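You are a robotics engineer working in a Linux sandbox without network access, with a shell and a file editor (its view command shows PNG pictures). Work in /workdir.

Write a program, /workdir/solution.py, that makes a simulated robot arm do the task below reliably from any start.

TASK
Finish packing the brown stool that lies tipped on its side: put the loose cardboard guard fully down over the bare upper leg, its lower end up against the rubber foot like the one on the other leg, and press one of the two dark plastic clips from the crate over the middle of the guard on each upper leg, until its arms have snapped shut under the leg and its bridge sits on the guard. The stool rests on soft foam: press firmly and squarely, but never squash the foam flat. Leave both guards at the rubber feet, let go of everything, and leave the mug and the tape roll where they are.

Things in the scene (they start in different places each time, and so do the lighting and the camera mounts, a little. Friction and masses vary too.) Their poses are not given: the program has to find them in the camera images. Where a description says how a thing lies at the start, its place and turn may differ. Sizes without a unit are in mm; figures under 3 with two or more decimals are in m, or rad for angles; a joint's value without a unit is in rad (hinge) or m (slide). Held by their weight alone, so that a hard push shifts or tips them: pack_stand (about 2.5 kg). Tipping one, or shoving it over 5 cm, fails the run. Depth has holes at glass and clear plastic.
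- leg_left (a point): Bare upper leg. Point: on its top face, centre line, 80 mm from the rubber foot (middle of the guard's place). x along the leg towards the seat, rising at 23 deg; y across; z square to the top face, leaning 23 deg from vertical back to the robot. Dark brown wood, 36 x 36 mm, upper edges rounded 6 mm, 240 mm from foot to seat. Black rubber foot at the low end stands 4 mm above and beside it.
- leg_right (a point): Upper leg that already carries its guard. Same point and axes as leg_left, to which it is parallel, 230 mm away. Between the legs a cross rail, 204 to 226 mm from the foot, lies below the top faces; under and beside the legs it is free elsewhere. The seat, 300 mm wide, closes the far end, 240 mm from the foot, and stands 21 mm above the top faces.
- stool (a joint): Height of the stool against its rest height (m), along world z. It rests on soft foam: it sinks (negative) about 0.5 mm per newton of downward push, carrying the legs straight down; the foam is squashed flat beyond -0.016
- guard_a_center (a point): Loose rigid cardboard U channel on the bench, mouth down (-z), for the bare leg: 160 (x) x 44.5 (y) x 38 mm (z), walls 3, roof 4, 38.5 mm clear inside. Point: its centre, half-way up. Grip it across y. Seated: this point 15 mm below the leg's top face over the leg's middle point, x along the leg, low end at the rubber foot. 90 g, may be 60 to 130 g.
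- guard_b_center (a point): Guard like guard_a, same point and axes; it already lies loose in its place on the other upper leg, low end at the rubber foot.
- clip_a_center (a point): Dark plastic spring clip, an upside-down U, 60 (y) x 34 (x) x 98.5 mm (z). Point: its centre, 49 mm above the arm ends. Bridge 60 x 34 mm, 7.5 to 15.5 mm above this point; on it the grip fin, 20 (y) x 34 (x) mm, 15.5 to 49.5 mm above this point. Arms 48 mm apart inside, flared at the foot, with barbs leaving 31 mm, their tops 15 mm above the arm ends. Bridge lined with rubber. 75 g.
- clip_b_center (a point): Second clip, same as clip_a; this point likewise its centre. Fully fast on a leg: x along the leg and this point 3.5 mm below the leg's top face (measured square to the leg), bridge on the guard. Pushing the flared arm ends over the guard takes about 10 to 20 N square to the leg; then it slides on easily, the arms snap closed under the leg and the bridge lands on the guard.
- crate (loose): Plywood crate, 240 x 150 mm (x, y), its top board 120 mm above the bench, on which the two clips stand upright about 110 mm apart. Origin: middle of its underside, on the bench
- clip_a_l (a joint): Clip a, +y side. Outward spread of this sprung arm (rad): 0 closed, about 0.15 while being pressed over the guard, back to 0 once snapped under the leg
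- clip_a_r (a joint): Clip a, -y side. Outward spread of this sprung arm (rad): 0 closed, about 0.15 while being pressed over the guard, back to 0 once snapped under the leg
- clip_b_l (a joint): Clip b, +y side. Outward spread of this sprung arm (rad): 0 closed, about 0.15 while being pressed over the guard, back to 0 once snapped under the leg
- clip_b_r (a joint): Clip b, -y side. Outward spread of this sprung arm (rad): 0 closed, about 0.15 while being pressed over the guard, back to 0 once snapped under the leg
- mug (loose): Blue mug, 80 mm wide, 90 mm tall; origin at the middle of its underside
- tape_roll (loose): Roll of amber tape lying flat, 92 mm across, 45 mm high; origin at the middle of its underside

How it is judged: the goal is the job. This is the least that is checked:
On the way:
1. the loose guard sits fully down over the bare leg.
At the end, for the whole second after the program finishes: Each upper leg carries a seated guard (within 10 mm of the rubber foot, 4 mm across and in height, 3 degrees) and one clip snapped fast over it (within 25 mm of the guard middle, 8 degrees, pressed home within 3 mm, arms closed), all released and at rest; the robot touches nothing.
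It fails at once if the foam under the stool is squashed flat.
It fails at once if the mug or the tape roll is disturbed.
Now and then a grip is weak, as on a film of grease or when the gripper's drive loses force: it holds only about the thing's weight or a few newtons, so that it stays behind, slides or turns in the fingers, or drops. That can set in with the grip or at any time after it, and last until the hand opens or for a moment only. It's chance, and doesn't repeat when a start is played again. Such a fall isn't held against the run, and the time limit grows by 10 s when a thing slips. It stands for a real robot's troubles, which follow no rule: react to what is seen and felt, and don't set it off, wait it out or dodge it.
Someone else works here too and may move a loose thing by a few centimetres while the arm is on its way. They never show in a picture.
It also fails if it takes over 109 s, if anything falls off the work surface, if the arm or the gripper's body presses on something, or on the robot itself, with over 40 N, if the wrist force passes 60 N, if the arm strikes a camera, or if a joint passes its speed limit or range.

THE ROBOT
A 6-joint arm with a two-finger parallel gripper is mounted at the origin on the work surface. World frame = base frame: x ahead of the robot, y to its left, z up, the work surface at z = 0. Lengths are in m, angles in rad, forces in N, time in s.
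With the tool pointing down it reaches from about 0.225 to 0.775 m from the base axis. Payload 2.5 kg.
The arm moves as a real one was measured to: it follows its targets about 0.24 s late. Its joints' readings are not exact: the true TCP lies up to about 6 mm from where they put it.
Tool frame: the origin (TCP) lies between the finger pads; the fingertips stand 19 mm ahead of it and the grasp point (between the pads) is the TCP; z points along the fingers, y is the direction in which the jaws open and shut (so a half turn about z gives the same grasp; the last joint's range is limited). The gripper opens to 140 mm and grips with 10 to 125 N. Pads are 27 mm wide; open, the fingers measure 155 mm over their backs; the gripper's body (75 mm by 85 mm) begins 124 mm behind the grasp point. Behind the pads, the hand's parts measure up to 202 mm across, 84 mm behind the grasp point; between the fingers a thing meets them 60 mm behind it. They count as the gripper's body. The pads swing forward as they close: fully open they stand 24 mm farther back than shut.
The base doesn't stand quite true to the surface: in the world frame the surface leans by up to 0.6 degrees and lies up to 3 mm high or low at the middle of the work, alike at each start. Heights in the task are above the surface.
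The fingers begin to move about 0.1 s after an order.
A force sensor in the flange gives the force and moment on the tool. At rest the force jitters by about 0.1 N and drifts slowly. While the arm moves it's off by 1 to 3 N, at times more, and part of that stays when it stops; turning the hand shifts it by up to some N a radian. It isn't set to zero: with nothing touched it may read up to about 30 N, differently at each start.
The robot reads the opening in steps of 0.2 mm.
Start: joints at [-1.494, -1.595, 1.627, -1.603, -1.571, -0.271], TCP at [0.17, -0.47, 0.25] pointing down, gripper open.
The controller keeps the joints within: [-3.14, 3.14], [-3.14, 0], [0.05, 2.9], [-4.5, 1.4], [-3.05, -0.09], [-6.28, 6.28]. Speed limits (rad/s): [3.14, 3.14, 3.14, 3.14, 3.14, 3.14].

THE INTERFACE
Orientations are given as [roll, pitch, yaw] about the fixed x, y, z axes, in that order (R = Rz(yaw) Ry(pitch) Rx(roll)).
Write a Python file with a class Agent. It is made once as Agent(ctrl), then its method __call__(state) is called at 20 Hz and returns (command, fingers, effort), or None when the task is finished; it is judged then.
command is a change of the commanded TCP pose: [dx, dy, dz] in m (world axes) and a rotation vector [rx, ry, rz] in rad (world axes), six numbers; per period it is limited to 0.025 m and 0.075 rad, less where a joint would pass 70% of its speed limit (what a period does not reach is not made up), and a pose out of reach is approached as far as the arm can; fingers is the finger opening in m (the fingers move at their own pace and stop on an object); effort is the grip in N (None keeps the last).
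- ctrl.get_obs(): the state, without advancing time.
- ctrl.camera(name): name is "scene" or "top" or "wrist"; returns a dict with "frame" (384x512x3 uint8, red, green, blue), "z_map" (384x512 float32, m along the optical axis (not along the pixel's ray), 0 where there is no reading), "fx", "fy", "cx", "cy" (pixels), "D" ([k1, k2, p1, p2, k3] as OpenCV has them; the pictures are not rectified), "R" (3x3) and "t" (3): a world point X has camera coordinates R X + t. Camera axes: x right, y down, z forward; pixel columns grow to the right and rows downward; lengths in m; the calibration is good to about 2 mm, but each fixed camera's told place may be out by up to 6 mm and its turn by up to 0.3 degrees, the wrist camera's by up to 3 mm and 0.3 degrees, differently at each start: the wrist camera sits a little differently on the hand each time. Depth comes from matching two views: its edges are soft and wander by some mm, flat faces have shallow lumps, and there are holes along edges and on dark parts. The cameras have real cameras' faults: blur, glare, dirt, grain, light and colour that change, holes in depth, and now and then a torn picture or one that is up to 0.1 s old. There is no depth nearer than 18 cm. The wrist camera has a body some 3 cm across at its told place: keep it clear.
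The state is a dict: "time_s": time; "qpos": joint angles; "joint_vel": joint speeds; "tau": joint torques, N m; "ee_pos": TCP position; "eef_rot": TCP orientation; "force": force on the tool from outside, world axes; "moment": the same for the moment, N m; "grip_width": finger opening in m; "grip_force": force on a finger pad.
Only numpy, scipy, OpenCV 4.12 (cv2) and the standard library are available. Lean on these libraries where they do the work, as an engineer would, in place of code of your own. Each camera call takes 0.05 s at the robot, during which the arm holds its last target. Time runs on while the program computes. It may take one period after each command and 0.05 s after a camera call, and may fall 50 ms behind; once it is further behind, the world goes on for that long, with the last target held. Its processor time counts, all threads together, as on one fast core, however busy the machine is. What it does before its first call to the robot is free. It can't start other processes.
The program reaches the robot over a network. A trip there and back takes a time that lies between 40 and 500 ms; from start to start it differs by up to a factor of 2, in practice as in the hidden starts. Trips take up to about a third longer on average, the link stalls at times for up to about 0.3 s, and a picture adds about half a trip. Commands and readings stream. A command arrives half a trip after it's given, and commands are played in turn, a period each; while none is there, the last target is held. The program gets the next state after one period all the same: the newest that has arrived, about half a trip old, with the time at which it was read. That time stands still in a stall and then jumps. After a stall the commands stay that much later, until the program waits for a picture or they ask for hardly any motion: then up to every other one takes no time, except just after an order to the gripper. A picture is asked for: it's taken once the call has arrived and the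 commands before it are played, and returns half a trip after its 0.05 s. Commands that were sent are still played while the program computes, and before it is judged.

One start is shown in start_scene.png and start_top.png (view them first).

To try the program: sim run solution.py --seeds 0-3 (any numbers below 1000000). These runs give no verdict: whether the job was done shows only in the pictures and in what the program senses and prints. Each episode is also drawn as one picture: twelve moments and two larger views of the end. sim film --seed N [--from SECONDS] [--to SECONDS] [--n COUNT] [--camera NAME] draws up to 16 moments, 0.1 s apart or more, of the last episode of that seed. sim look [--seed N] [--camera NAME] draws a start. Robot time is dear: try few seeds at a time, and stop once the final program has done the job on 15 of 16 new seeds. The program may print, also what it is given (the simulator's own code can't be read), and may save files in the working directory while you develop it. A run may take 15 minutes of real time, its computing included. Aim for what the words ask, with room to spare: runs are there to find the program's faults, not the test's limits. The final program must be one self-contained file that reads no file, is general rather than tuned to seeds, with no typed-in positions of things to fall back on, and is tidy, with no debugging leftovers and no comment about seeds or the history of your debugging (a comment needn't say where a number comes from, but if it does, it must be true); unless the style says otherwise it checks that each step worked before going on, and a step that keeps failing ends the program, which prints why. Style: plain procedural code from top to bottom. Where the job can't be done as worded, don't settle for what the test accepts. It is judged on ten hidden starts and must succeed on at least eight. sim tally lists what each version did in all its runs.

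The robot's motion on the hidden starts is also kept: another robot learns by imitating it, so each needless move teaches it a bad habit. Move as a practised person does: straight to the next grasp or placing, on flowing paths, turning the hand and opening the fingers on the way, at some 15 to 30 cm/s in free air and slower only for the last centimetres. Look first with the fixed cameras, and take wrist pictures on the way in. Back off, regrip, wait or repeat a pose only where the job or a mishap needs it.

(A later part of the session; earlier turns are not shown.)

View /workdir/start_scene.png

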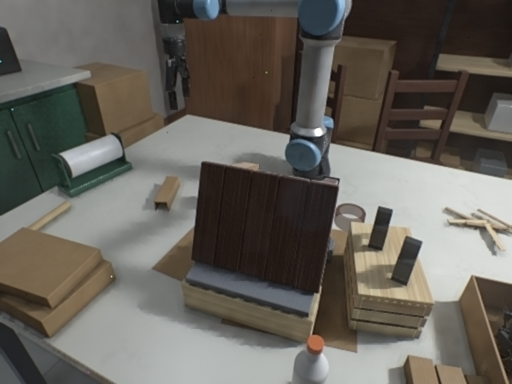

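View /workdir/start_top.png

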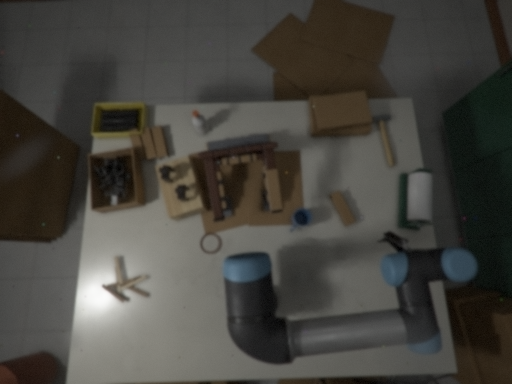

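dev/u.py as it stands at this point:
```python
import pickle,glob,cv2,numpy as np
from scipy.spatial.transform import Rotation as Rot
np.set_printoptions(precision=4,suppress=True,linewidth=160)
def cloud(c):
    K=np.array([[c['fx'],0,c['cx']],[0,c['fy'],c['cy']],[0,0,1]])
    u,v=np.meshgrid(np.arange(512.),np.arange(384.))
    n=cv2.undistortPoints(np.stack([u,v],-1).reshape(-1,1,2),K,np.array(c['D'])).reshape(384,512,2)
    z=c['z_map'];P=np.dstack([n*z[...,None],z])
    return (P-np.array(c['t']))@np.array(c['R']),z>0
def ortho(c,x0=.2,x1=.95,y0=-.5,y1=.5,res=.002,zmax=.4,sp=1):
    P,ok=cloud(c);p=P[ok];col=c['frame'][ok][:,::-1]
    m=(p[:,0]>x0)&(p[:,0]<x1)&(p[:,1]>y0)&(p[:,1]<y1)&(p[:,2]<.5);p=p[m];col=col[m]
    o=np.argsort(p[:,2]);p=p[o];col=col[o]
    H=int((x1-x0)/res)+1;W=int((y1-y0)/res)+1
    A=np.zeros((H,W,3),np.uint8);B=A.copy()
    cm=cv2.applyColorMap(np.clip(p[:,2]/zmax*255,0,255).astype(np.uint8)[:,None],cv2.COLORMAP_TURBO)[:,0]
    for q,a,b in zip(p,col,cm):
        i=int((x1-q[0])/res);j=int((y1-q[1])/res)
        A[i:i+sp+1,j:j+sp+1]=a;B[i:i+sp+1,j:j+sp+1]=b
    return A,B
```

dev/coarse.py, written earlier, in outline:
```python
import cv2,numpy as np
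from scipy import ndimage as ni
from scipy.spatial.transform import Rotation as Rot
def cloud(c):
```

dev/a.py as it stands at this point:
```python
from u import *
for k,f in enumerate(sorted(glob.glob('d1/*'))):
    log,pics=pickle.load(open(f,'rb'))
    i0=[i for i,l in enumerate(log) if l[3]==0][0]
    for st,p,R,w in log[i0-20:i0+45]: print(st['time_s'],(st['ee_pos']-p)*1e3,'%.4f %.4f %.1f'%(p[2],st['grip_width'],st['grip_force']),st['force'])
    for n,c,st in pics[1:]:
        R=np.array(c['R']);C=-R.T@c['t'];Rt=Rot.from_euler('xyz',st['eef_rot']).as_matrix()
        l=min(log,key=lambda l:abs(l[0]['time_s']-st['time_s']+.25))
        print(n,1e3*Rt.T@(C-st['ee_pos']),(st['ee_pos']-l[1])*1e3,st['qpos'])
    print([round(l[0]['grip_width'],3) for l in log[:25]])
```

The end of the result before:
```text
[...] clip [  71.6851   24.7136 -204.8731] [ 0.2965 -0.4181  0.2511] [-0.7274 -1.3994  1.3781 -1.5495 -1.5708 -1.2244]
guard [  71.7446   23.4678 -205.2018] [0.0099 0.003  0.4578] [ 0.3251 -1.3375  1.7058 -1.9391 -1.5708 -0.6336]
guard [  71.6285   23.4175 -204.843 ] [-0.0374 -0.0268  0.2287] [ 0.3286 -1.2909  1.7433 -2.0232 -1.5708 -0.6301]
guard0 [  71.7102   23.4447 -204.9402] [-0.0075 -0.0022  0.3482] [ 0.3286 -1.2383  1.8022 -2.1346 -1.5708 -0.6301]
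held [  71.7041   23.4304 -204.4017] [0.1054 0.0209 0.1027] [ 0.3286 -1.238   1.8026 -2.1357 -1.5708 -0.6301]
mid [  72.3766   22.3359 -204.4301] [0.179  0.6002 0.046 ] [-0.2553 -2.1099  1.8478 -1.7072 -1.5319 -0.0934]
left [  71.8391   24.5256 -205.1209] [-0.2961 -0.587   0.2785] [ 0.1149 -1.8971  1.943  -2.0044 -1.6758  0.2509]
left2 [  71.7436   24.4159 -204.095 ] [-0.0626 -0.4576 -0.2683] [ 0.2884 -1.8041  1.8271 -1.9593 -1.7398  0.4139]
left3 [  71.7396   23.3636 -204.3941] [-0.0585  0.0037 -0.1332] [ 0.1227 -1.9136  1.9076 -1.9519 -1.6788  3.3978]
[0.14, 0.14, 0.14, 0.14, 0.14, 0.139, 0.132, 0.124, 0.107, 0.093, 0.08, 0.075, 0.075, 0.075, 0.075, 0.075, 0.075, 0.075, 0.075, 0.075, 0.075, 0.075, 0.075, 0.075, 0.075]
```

```bash
cd /workdir/dev; cat > vis.py <<'E'
from functools import lru_cache
from types import SimpleNamespace
import cv2
import numpy as np
from scipy.spatial.transform import Rotation

def pose(position=(0, 0, 0), rotation=np.eye(3)):
    T = np.eye(4); T[:3, :3], T[:3, 3] = rotation, position
    return T
def turn(axes, *angles):
    return Rotation.from_euler(axes, angles if len(angles) > 1 else angles[0]).as_matrix()
def to_local(T, points): return (points - T[:3, 3]) @ T[:3, :3]
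def to_world(T, points): return points @ T[:3, :3].T + T[:3, 3]
def boxes(*rows):
    rows = np.array(rows, float) / 1000
    return np.vstack([rows, rows[rows[:, 1] != 0] * [1, -1, 1, 1, 1, 1]])
GUARD = boxes((0, 0, 17, 80, 22.25, 2), (0, 20.75, 0, 80, 1.5, 19))
CLIP = boxes((0, 0, 32.5, 17, 10, 17), (0, 0, 11.5, 17, 30, 4), (0, 27, -20.75, 17, 3, 28.25), (0, 20, -38, 17, 4.5, 4))
STOOL = np.vstack([boxes((120, 115, -20, 120, 18, 16), (120, 115, -3, 120, 15, 3), (-6, 115, -18, 6, 22, 22), (251, 0, -59, 11, 150, 80)), GUARD + [.08, -.115, -.015, 0, 0, 0]])

@lru_cache
def pixel_rays(fx, fy, cx, cy, distortion, shape):
    v, u = np.indices(shape, dtype=np.float32)
    K = np.array([[fx, 0, cx], [0, fy, cy], [0, 0, 1]])
    xy = cv2.undistortPoints(np.dstack([u, v]).reshape(-1, 1, 2), K, np.array(distortion))
    return np.dstack([xy.reshape(*shape, 2), np.ones(shape, np.float32)])

def make_view(shot, shift=0):
    depth = shot["z_map"]
    R = np.array(shot["R"])
    eye = -R.T @ shot["t"] + shift
    rays = cv2.transform(pixel_rays(shot["fx"], shot["fy"], shot["cx"], shot["cy"], tuple(shot["D"]), depth.shape), R.T)
    valid = depth > 0
    cover = cv2.GaussianBlur(valid.astype(np.float32), (5, 5), 1.2)
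    filled = np.where(valid, depth, cv2.GaussianBlur(depth, (5, 5), 1.2) / np.maximum(cover, 1e-6))
    window = np.ones((7, 7), np.uint8)
    near, far = cv2.erode(filled, window), cv2.dilate(filled, window)
    gx, gy = (np.clip(cv2.Sobel(filled, -1, i, 1 - i) * 1250, -2e4, 2e4).astype(np.int16) for i in (1, 0))
    outline = (cv2.Canny(gx, gy, 25, 35, L2gradient=True) > 0) & (near > 0) & (far - near > 0.014)
    flat = valid & (np.abs(gx) < 25) & (np.abs(gy) < 25)
    flat[::2] = flat[:, ::2] = False
    return SimpleNamespace(eye=eye, rays=rays, depth=depth, valid=valid,
                           surface=eye + rays[flat] * depth[flat, None],
                           outline=eye + rays[outline] * near[outline, None])

def box_gaps(model, points):
    return np.linalg.norm(np.maximum(np.abs(points[:, None] - model[:, :3]) - model[:, 3:], 0), axis=2)

def cast(model, eye, points):
    """ray eye->point, returns hit, offset of the point from face along normal, normal"""
    d = points - eye
    inv = 1 / np.where(d == 0, 1e-9, d)[:, None]
    mid, span = (model[:, :3] - eye) * inv, model[:, 3:] * np.abs(inv)
    enter = mid - span
    t = enter.max(2)
    t[t > (mid + span).min(2)] = np.inf
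    rows, first = np.arange(len(d)), t.argmin(1)
    hit = np.isfinite(t[rows, first])
    rows, first = rows[hit], first[hit]
    normal = -np.eye(3)[enter[rows, first].argmax(1)] * np.sign(d[hit])
    return points[hit], normal, (1 - t[rows, first]) * (d[hit] * normal).sum(1)

def graze(model, eye, points, reach):
    d = points - eye
    axes = np.cross(d[:, None], np.eye(3))
    axes /= np.linalg.norm(axes, axis=2, keepdims=True) + 1e-12
    side = axes @ (eye - model[:, :3]).T
    miss = np.abs(side) - np.abs(axes) @ model[:, 3:].T
    per_box = np.where(box_gaps(model, points) < reach, miss.max(1), np.inf)
    rows = np.flatnonzero(np.isfinite(per_box.min(1)))
    box = per_box[rows].argmin(1)
    axis = miss[rows, :, box].argmax(1)
    return points[rows], axes[rows, axis] * np.sign(side[rows, axis, box])[:, None], miss[rows, axis, box]

def crop(model, T, points, margin, count):
    local = to_local(T, points)
    low, high = (model[:, :3] - model[:, 3:]).min(0), (model[:, :3] + model[:, 3:]).max(0)
    inside = ((local > low - margin) & (local < high + margin)).all(1)
    points = points[inside][box_gaps(model, local[inside]).min(1) < margin]
    return points[np.random.default_rng(0).permutation(len(points))[:count]]

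def fit(view, model, guess, slack=(.02,.02,.02,.3,.3,.3), reach=0.015):
    surface = crop(model, guess, view.surface, reach + .005, 400)
    outline = crop(model, guess, view.outline, reach + .005, 500)
    T = guess
    prior = np.diag(np.r_[(0.004 / np.array(slack)) ** 2, 30])
    swell = 0
    for scale in np.geomspace(reach / 2, 0.0012, 12):
        eye = to_local(T, view.eye)
        faces = cast(model, eye, to_local(T, surface))
        edges = graze(model, eye, to_local(T, outline), 0.004 + 1.5 * scale)
        p, n, r = (np.concatenate(pair) for pair in zip(faces, edges))
        is_edge = np.arange(len(r)) >= len(faces[2])
        r = r - swell * is_edge
        J = np.c_[n, np.cross(p, n), is_edge]
        JW = J.T / (1 + (r / (1.5*scale)) ** 2)**2
        back = np.linalg.inv(T) @ guess
        pull = np.r_[back[:3, 3], Rotation.from_matrix(back[:3, :3]).as_rotvec(), -swell]
        step = np.linalg.solve(JW @ J + prior, JW @ r + prior @ pull)
        T = T @ pose(step[:3], Rotation.from_rotvec(step[3:6]).as_matrix())
        swell += step[6]
    return T, swell, np.median(abs(faces[2])), np.median(abs(edges[2]-swell)), len(faces[2]), len(edges[2])
E
cat >> u.py <<'E'
def proj(c,X):
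    K=np.array([[c['fx'],0,c['cx']],[0,c['fy'],c['cy']],[0,0,1]])
    return cv2.projectPoints(np.array(X,float),cv2.Rodrigues(np.array(c['R']))[0],np.array(c['t'],float),K,np.array(c['D']))[0][:,0]
def draw(im,c,model,T,col=(0,255,0),s=2,shift=0):
    S=np.array([[i,j,k] for i in(-1,1) for j in(-1,1) for k in(-1,1)])
    for b in model:
        u=(proj(c,(b[:3]+S*b[3:6])@T[:3,:3].T+T[:3,3]-shift)+.5)*s-.5
        if abs(u).max()>1e4: continue
        for i in range(8):
            for j in(1,2,4):
                if not i&j: cv2.line(im,tuple((u[i]*16).astype(int).tolist()),tuple((u[i|j]*16).astype(int).tolist()),col,1,cv2.LINE_AA,4)
def six(T): return np.round(np.r_[T[:3,3]*1e3,Rot.from_matrix(T[:3,:3]).as_euler('xyz',degrees=True)],2)
E
cat > a.py <<'E'
from u import *
from vis import *
from coarse import coarse
import time
inv=np.linalg.inv;F=pose(rotation=turn('x',np.pi))
for k,f in enumerate(sorted(glob.glob('d1/*'))):
    log,pics=pickle.load(open(f,'rb'));I=[]
    o,R,yaw,_,g,cl=coarse(pics[0][1]);S0=pose(o+R@[.012,0,0],R);print(six(S0))
    for n,c,st in pics[1:]:
        t0=time.time();v=make_view(c);t1=time.time()
        Tc=pose(v.eye,np.array(c['R']).T)
        if n=='w0': M=inv(pose(st['ee_pos'],turn('xyz',*st['eef_rot'])))@Tc
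        Tt=Tc@inv(M);w=st['grip_width']*1e3
        im=cv2.resize(c['frame'][...,::-1],None,fx=2,fy=2)
        for u in proj(c,v.outline): cv2.circle(im,(int(u[0]*2+.5),int(u[1]*2+.5)),0,(0,0,255))
        back=100-np.sqrt(1e4-(w/2-5)**2)
        pad=boxes((0,w/2+3.75,19-back-32,13.5,3.75,32));r=fit(v,pad,Tt,(.005,)*3+(1e-4,)*3,.006);draw(im,c,pad,r[0],(255,255,0));print(n,'pad',six(inv(Tt)@r[0]),np.array(r[1:4])*1e3,r[4:])
        for a in('surface','outline'):
            p=getattr(v,a);setattr(v,a,p[box_gaps(pad,to_local(r[0],p)).min(1)>.004])
        if n in('held','mid','left','left2','left3'):
            r=fit(v,GUARD,Tt@pose((0,0,.012))@F);draw(im,c,GUARD,r[0]);print('    held',six(inv(Tt)@r[0]@F),np.array(r[1:4])*1e3,r[4:])
        if n in('mid','left','left2','left3'):
            t2=time.time();r=fit(v,STOOL,S0,(.01,.01,.01,.01,.01,.05));t3=time.time();draw(im,c,STOOL,r[0]);print('         stool',six(r[0]@pose((.08,.115,0))),np.array(r[1:4])*1e3,r[4:],t1-t0,t3-t2)
        if n.startswith('guard'):
            r=fit(v,GUARD,pose(np.r_[pics[6][2]['ee_pos'][:2],.019],turn('z',g[2])));draw(im,c,GUARD,r[0]);print('    guard',six(r[0]),np.array(r[1:4])*1e3,r[4:])
        if n=='clip':
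            for p in cl:
                rs=[fit(v,CLIP,pose(np.r_[p[:2],.169],turn('z',y)),(.02,.02,.01,.02,.02,.5)) for y in np.arange(0,3.1,.5)]
                r=min(rs,key=lambda r:r[3]);draw(im,c,CLIP,r[0]);print('    clip',six(r[0]),np.array(r[1:4])*1e3,r[4:])
        I.append(im)
    cv2.imwrite('ab'[k]+'.png',np.vstack([np.hstack([I[1],I[2]]),np.hstack([I[7],I[10]])]))
E
OMP_NUM_THREADS=1 python3 a.py 2>&1 | grep -v -i -e warn -e return -e 'ret ='
```

View /workdir/dev/a.png

```text
[465.63 -40.21 196.58   0.   -23.    -0.89]
w0 pad [-0.79  0.89 -0.35  0.    0.    0.  ] [-0.1824  0.2609  0.2381] (363, 314)
clip pad [-0.75  1.17 -0.72  0.    0.   -0.  ] [-0.0923  0.1868  0.2549] (273, 289)
    clip [469.13 245.65 169.16  -0.45  -0.01  98.45] [-0.2059  0.4945  0.5832] (160, 283)
    clip [511.75 325.27 169.33  -0.56  -0.02 110.75] [-0.2996  0.4843  0.5713] (155, 450)
clip pad [-0.63  1.15 -0.48  0.    0.   -0.  ] [-0.0829  0.1802  0.2458] (280, 289)
    clip [468.38 232.73 169.81  -0.76   0.04   5.46] [0.3664 6.0133 0.7733] (102, 56)
    clip [512.79 324.82 169.5   -0.38   0.05 110.74] [-0.3719  0.5277  0.5041] (165, 338)
guard pad [-0.56  1.2  -1.02  0.    0.   -0.  ] [-0.1269  0.2006  0.1966] (280, 279)
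    guard [ 548.04 -314.76   23.09    0.58    0.6   152.83] [-0.5091  0.4798  0.3949] (218, 467)
guard pad [-0.62  1.2  -0.79  0.    0.   -0.  ] [-0.1905  0.1853  0.1987] (272, 285)
    guard [ 548.22 -314.99   22.94    0.38    0.66  152.54] [-0.1657  0.3931  0.326 ] (235, 495)
guard0 pad [-0.66  1.26 -1.58  0.    0.    0.  ] [-0.2852  0.2169  0.2499] (274, 277)
    guard [ 548.42 -314.79   22.91    0.67    0.66  152.46] [-0.247   0.4125  0.2183] (237, 494)
held pad [-0.89  1.18  0.26 -0.    0.   -0.  ] [-0.1639  0.4048  0.5332] (123, 200)
    held [-0.59  1.22  7.41 -0.12  0.59 -0.51] [-0.0131  0.35    0.2348] (249, 394)
mid pad [-0.74  1.37  0.31 -0.   -0.    0.  ] [0.0213 0.38   0.4569] (142, 185)
    held [-0.53  1.2   7.36 -0.05  0.72 -0.48] [0.215  0.4237 0.1988] (400, 393)
         stool [522.18  76.16 226.77  -0.87 -23.31   2.63] [-0.2519  0.6186  4.397 ] (392, 470) 0.005138874053955078 0.02025461196899414
left pad [-0.67  1.16  0.06 -0.   -0.    0.  ] [-0.1026  0.4489  0.4086] (148, 199)
    held [-0.56  1.15  7.36 -0.32  0.64 -0.46] [0.1244 0.478  0.2164] (400, 396)
         stool [524.54  76.54 227.85  -0.8  -23.65   2.46] [-0.0801  0.4275 11.7984] (386, 435) 0.005950927734375 0.023053407669067383
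left2 pad [-0.86  1.27 -0.03 -0.    0.   -0.  ] [-0.0015  0.4566  0.4422] (149, 180)
    held [-0.51  1.26  7.36 -0.14  0.66 -0.55] [0.189  0.4151 0.2067] (400, 390)
         stool [525.12  76.34 228.74  -0.6  -23.53   2.38] [ 0.058   0.4956 17.4446] (380, 441) 0.004202365875244141 0.018970012664794922
left3 pad [-0.77  1.29 -0.25 -0.   -0.   -0.  ] [0.0466 0.4408 0.4363] (139, 193)
    held [-0.58  1.23  7.31 -0.12  0.66 -0.5 ] [0.2155 0.4141 0.2041] (400, 402)
         stool [526.1   78.42 228.7   -0.85 -23.57   2.33] [-0.0933  0.4451  0.3763] (399, 367) 0.00502777099609375 0.015917539596557617
[393.97  47.12 191.08   0.   -23.    -8.99]
w0 pad [-0.37  0.98  2.74  0.   -0.   -0.  ] [-0.1065  0.2301  0.2086] (400, 291)
clip pad [-0.42  1.1   1.73  0.    0.   -0.  ] [0.0255 0.2074 0.3451] (295, 294)
    clip [ 575.28 -352.95  168.6    -0.39    0.12   69.52] [-0.1483  0.4897  0.3889] (160, 243)
    clip [ 500.14 -276.37  152.4     0.02   -0.04  147.76] [ 0.0062 16.8559  0.7493] (102, 30)
clip pad [-0.4   1.13  2.18 -0.    0.   -0.  ] [-0.0722  0.1998  0.3304] (280, 288)
    clip [ 576.44 -352.25  169.06   -0.17    0.62   68.86] [-0.3609  0.5267  0.5079] (180, 496)
    clip [ 514.15 -273.64  167.58   -0.62    0.63   45.69] [-0.2671  0.4071  0.6051] (203, 372)
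guard pad [-0.41  1.11  1.86 -0.    0.   -0.  ] [-0.1276  0.1744  0.2883] (282, 283)
    guard [496.05 310.17  16.05  -0.96  -0.24  56.4 ] [-0.0825  0.47    0.3297] (221, 473)
guard pad [-0.35  1.08  2.44  0.    0.   -0.  ] [-0.1659  0.1622  0.3364] (297, 290)
    guard [495.93 310.31  16.13  -0.84  -0.21  56.21] [-0.1311  0.3994  0.3021] (238, 495)
guard0 pad [-0.34  1.14  1.7   0.    0.   -0.  ] [-0.164   0.1801  0.335 ] (300, 292)
    guard [495.68 310.45  16.13  -0.55  -0.14  56.29] [-0.1523  0.4598  0.2343] (231, 481)
held pad [-0.47  1.28  1.11 -0.   -0.   -0.  ] [-0.1636  0.4147  0.4885] (139, 195)
    held [-0.72  1.15 13.61  0.03  0.11 -0.24] [0.0019 0.4076 0.2686] (239, 373)
mid pad [-0.4   1.41  0.84 -0.   -0.   -0.  ] [0.0061 0.3978 0.4392] (133, 163)
    held [-0.7   1.05 13.65 -0.01  0.1  -0.13] [0.1864 0.3988 0.1081] (400, 349)
         stool [471.9  150.2  223.58  -0.7  -23.49  -6.12] [-0.1219  0.5776  5.8763] (394, 450) 0.004113197326660156 0.020294189453125
left pad [-0.46  1.26  1.83 -0.   -0.    0.  ] [-0.0674  0.451   0.3945] (129, 194)
    held [-0.7   1.07 13.67 -0.07  0.16 -0.11] [0.1474 0.441  0.1282] (400, 354)
         stool [473.43 150.6  224.51  -0.55 -23.63  -6.29] [-0.211   0.4943  0.7969] (383, 358) 0.003832101821899414 0.0212099552154541
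left2 pad [-0.47  1.29  0.88 -0.   -0.   -0.  ] [-0.0397  0.4581  0.3891] (138, 181)
    held [-0.74  1.18 13.65  0.21  0.16 -0.27] [0.1955 0.4342 0.1225] (400, 375)
         stool [473.52 150.66 225.06  -0.5  -23.53  -6.36] [0.0825 0.5688 4.0415] (387, 410) 0.003993988037109375 0.01872539520263672
left3 pad [-0.26  1.32  1.4  -0.   -0.   -0.  ] [-0.0411  0.4738  0.4293] (137, 203)
    held [-0.6   1.06 13.67 -0.04  0.23 -0.17] [0.1344 0.4349 0.1549] (400, 382)
         stool [474.13 152.65 224.24  -0.78 -23.66  -6.29] [0.1476 0.4468 0.4027] (399, 359) 0.004456281661987305 0.015185356140136719
```

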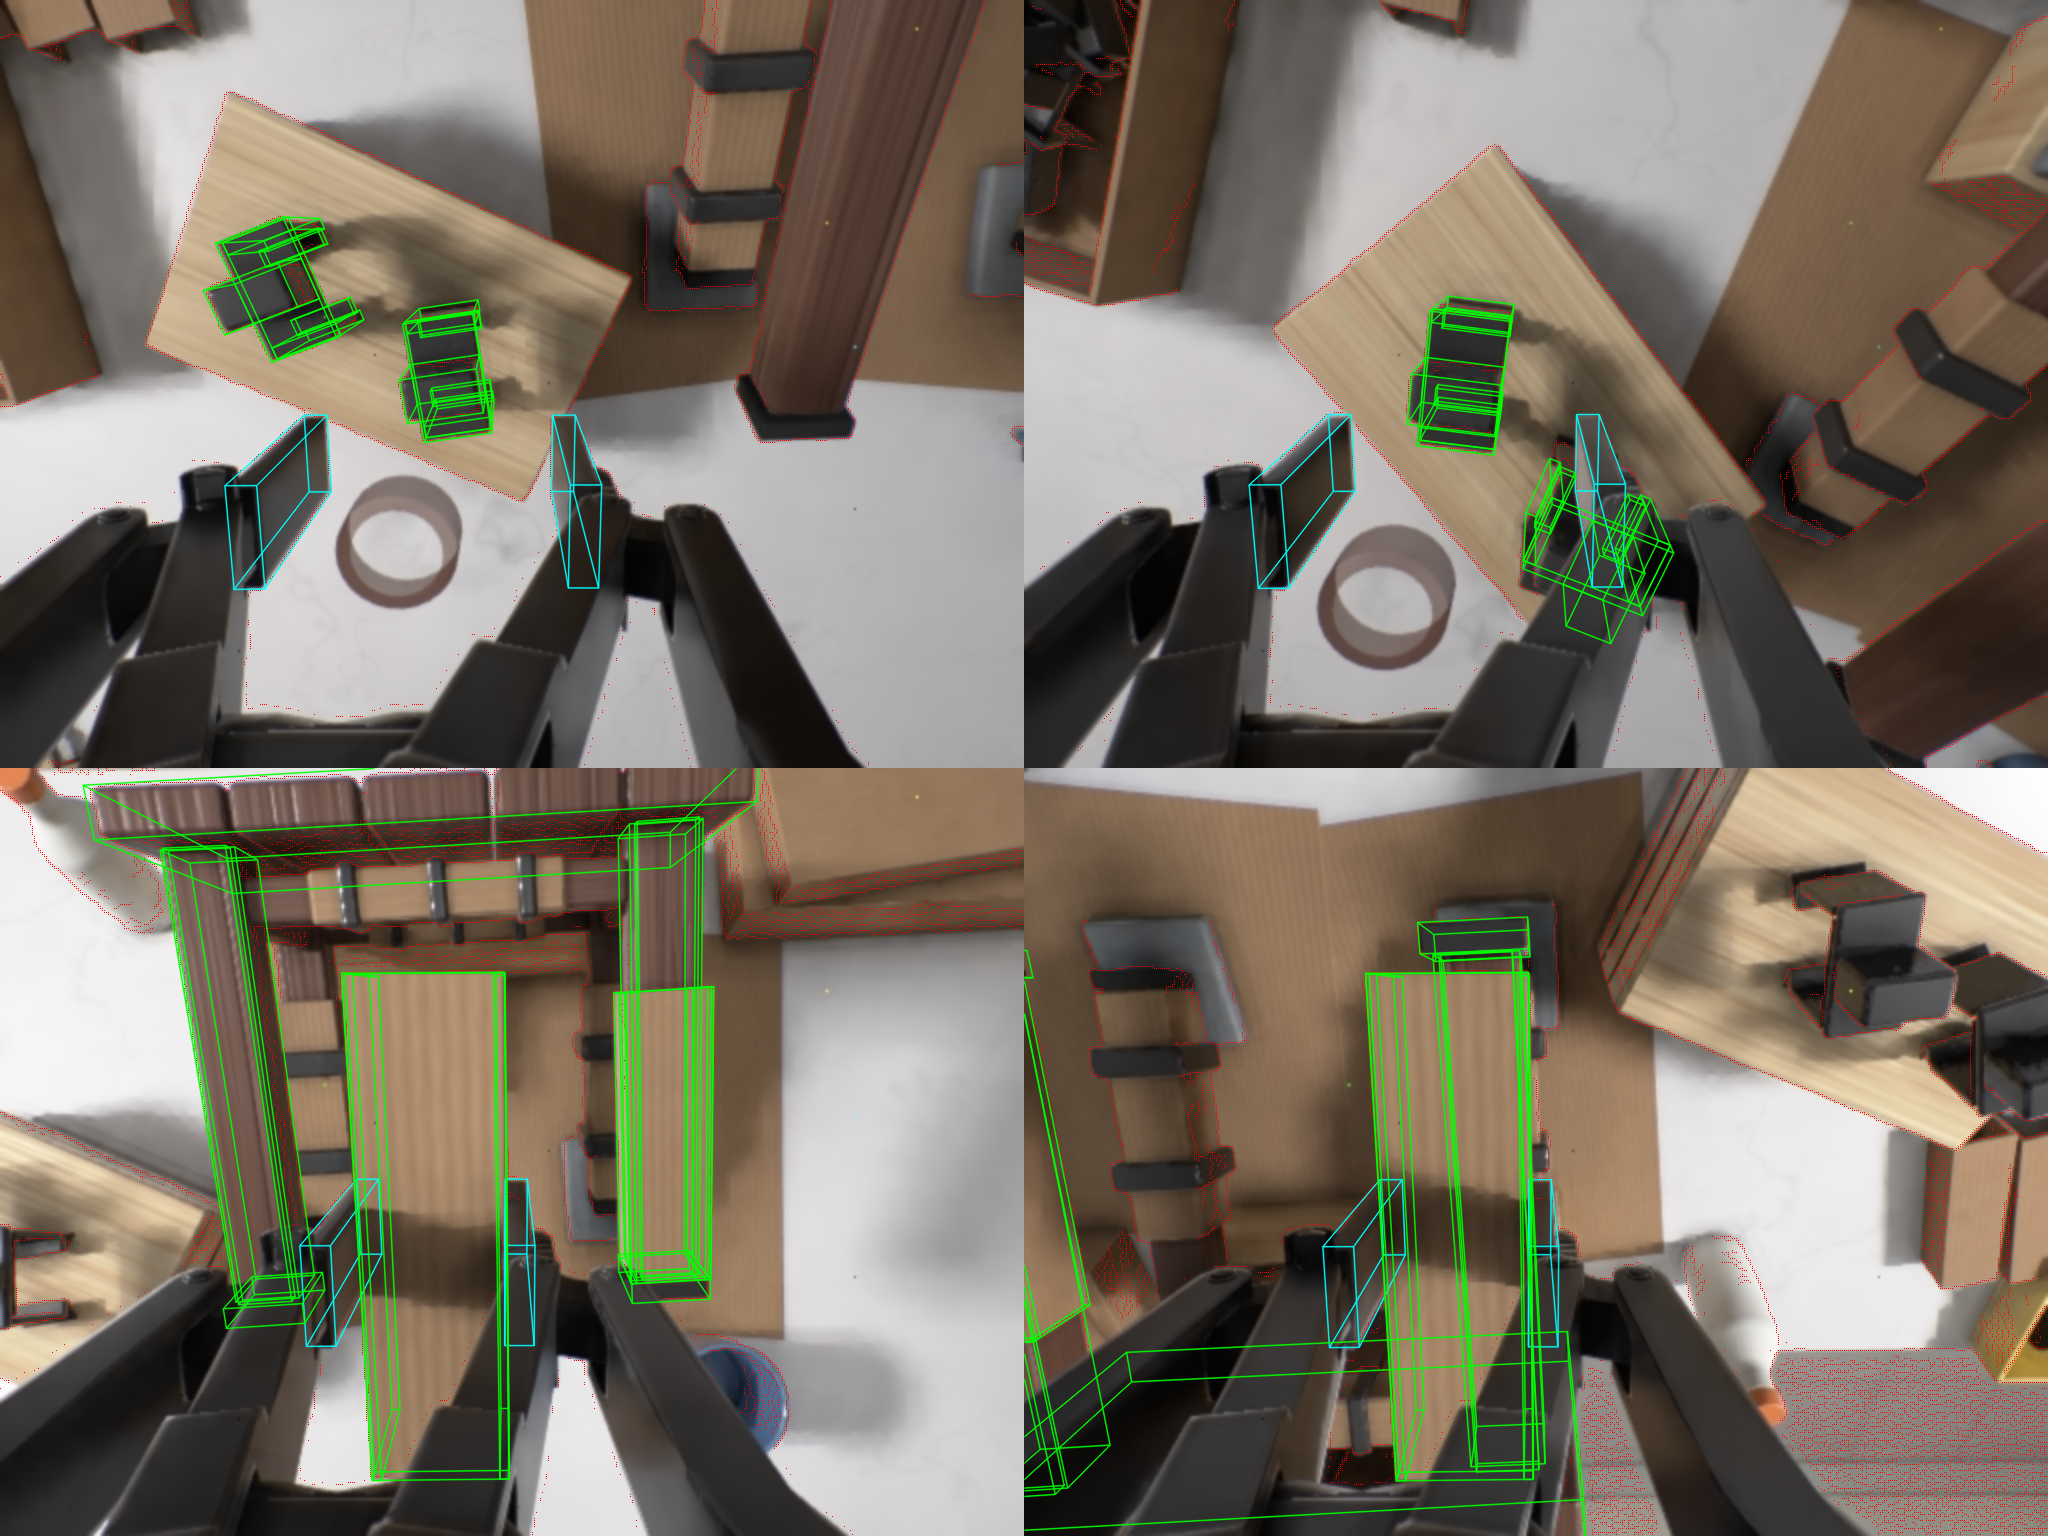

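```bash
cd /workdir/dev; cat > b.py <<'E'
from u import *
from vis import *
log,pics=pickle.load(open(sorted(glob.glob('d1/*'))[0],'rb'))
S=pose(np.array([524.54,76.54,227.85])/1e3,turn('xyz',*np.radians([-.7,-23.55,2.4])))@pose((-.08,-.115,0))
d=pickle.load(open(sorted(glob.glob('d0/*'))[0],'rb'))
P=np.vstack([make_view(c).surface for n,c,st in pics[1:] if n in('clip','mid','left','left2','left3')]+[make_view(d['scene'][0]).surface])
q=to_local(S,P);q=q[abs(q[:,1])<.17]
im=np.full((1000,1700,3),255,np.uint8)
for k in range(-100,400,20):
    cv2.line(im,((k+100)*2,0),((k+100)*2,1000),(220,220,220));cv2.putText(im,str(k),((k+100)*2,12),0,.35,(0,0,0))
    cv2.line(im,(0,(k+100)*2),(1000,(k+100)*2),(220,220,220));cv2.putText(im,str(-k),(0,(k+100)*2),0,.35,(0,0,0))
def put(u,v,c):
    u=u.astype(int);v=v.astype(int);m=(u>=0)&(u<1000)&(v>=0)&(v<1000);im[v[m],u[m]]=c
for m,c in((abs(q[:,1])<.08,(255,0,0)),(abs(q[:,1])>.09,(0,0,255))): put((q[m,0]+.1)*2e3,(.1-q[m,2])*2e3,c)
im[:500,1000:1700]=cv2.resize(cv2.convertScaleAbs(pics[-1][1]['frame'][35:135,360:500,::-1],alpha=1.6),None,fx=5,fy=5,interpolation=cv2.INTER_CUBIC)
d=pickle.load(open(sorted(glob.glob('d0/*'))[6],'rb'))
im[500:,1000:1700]=cv2.resize(d['scene'][0]['frame'][175:275,320:460,::-1],None,fx=5,fy=5,interpolation=cv2.INTER_CUBIC)
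cv2.imwrite('a.png',im)
E
python3 b.py
```

View /workdir/dev/a.png

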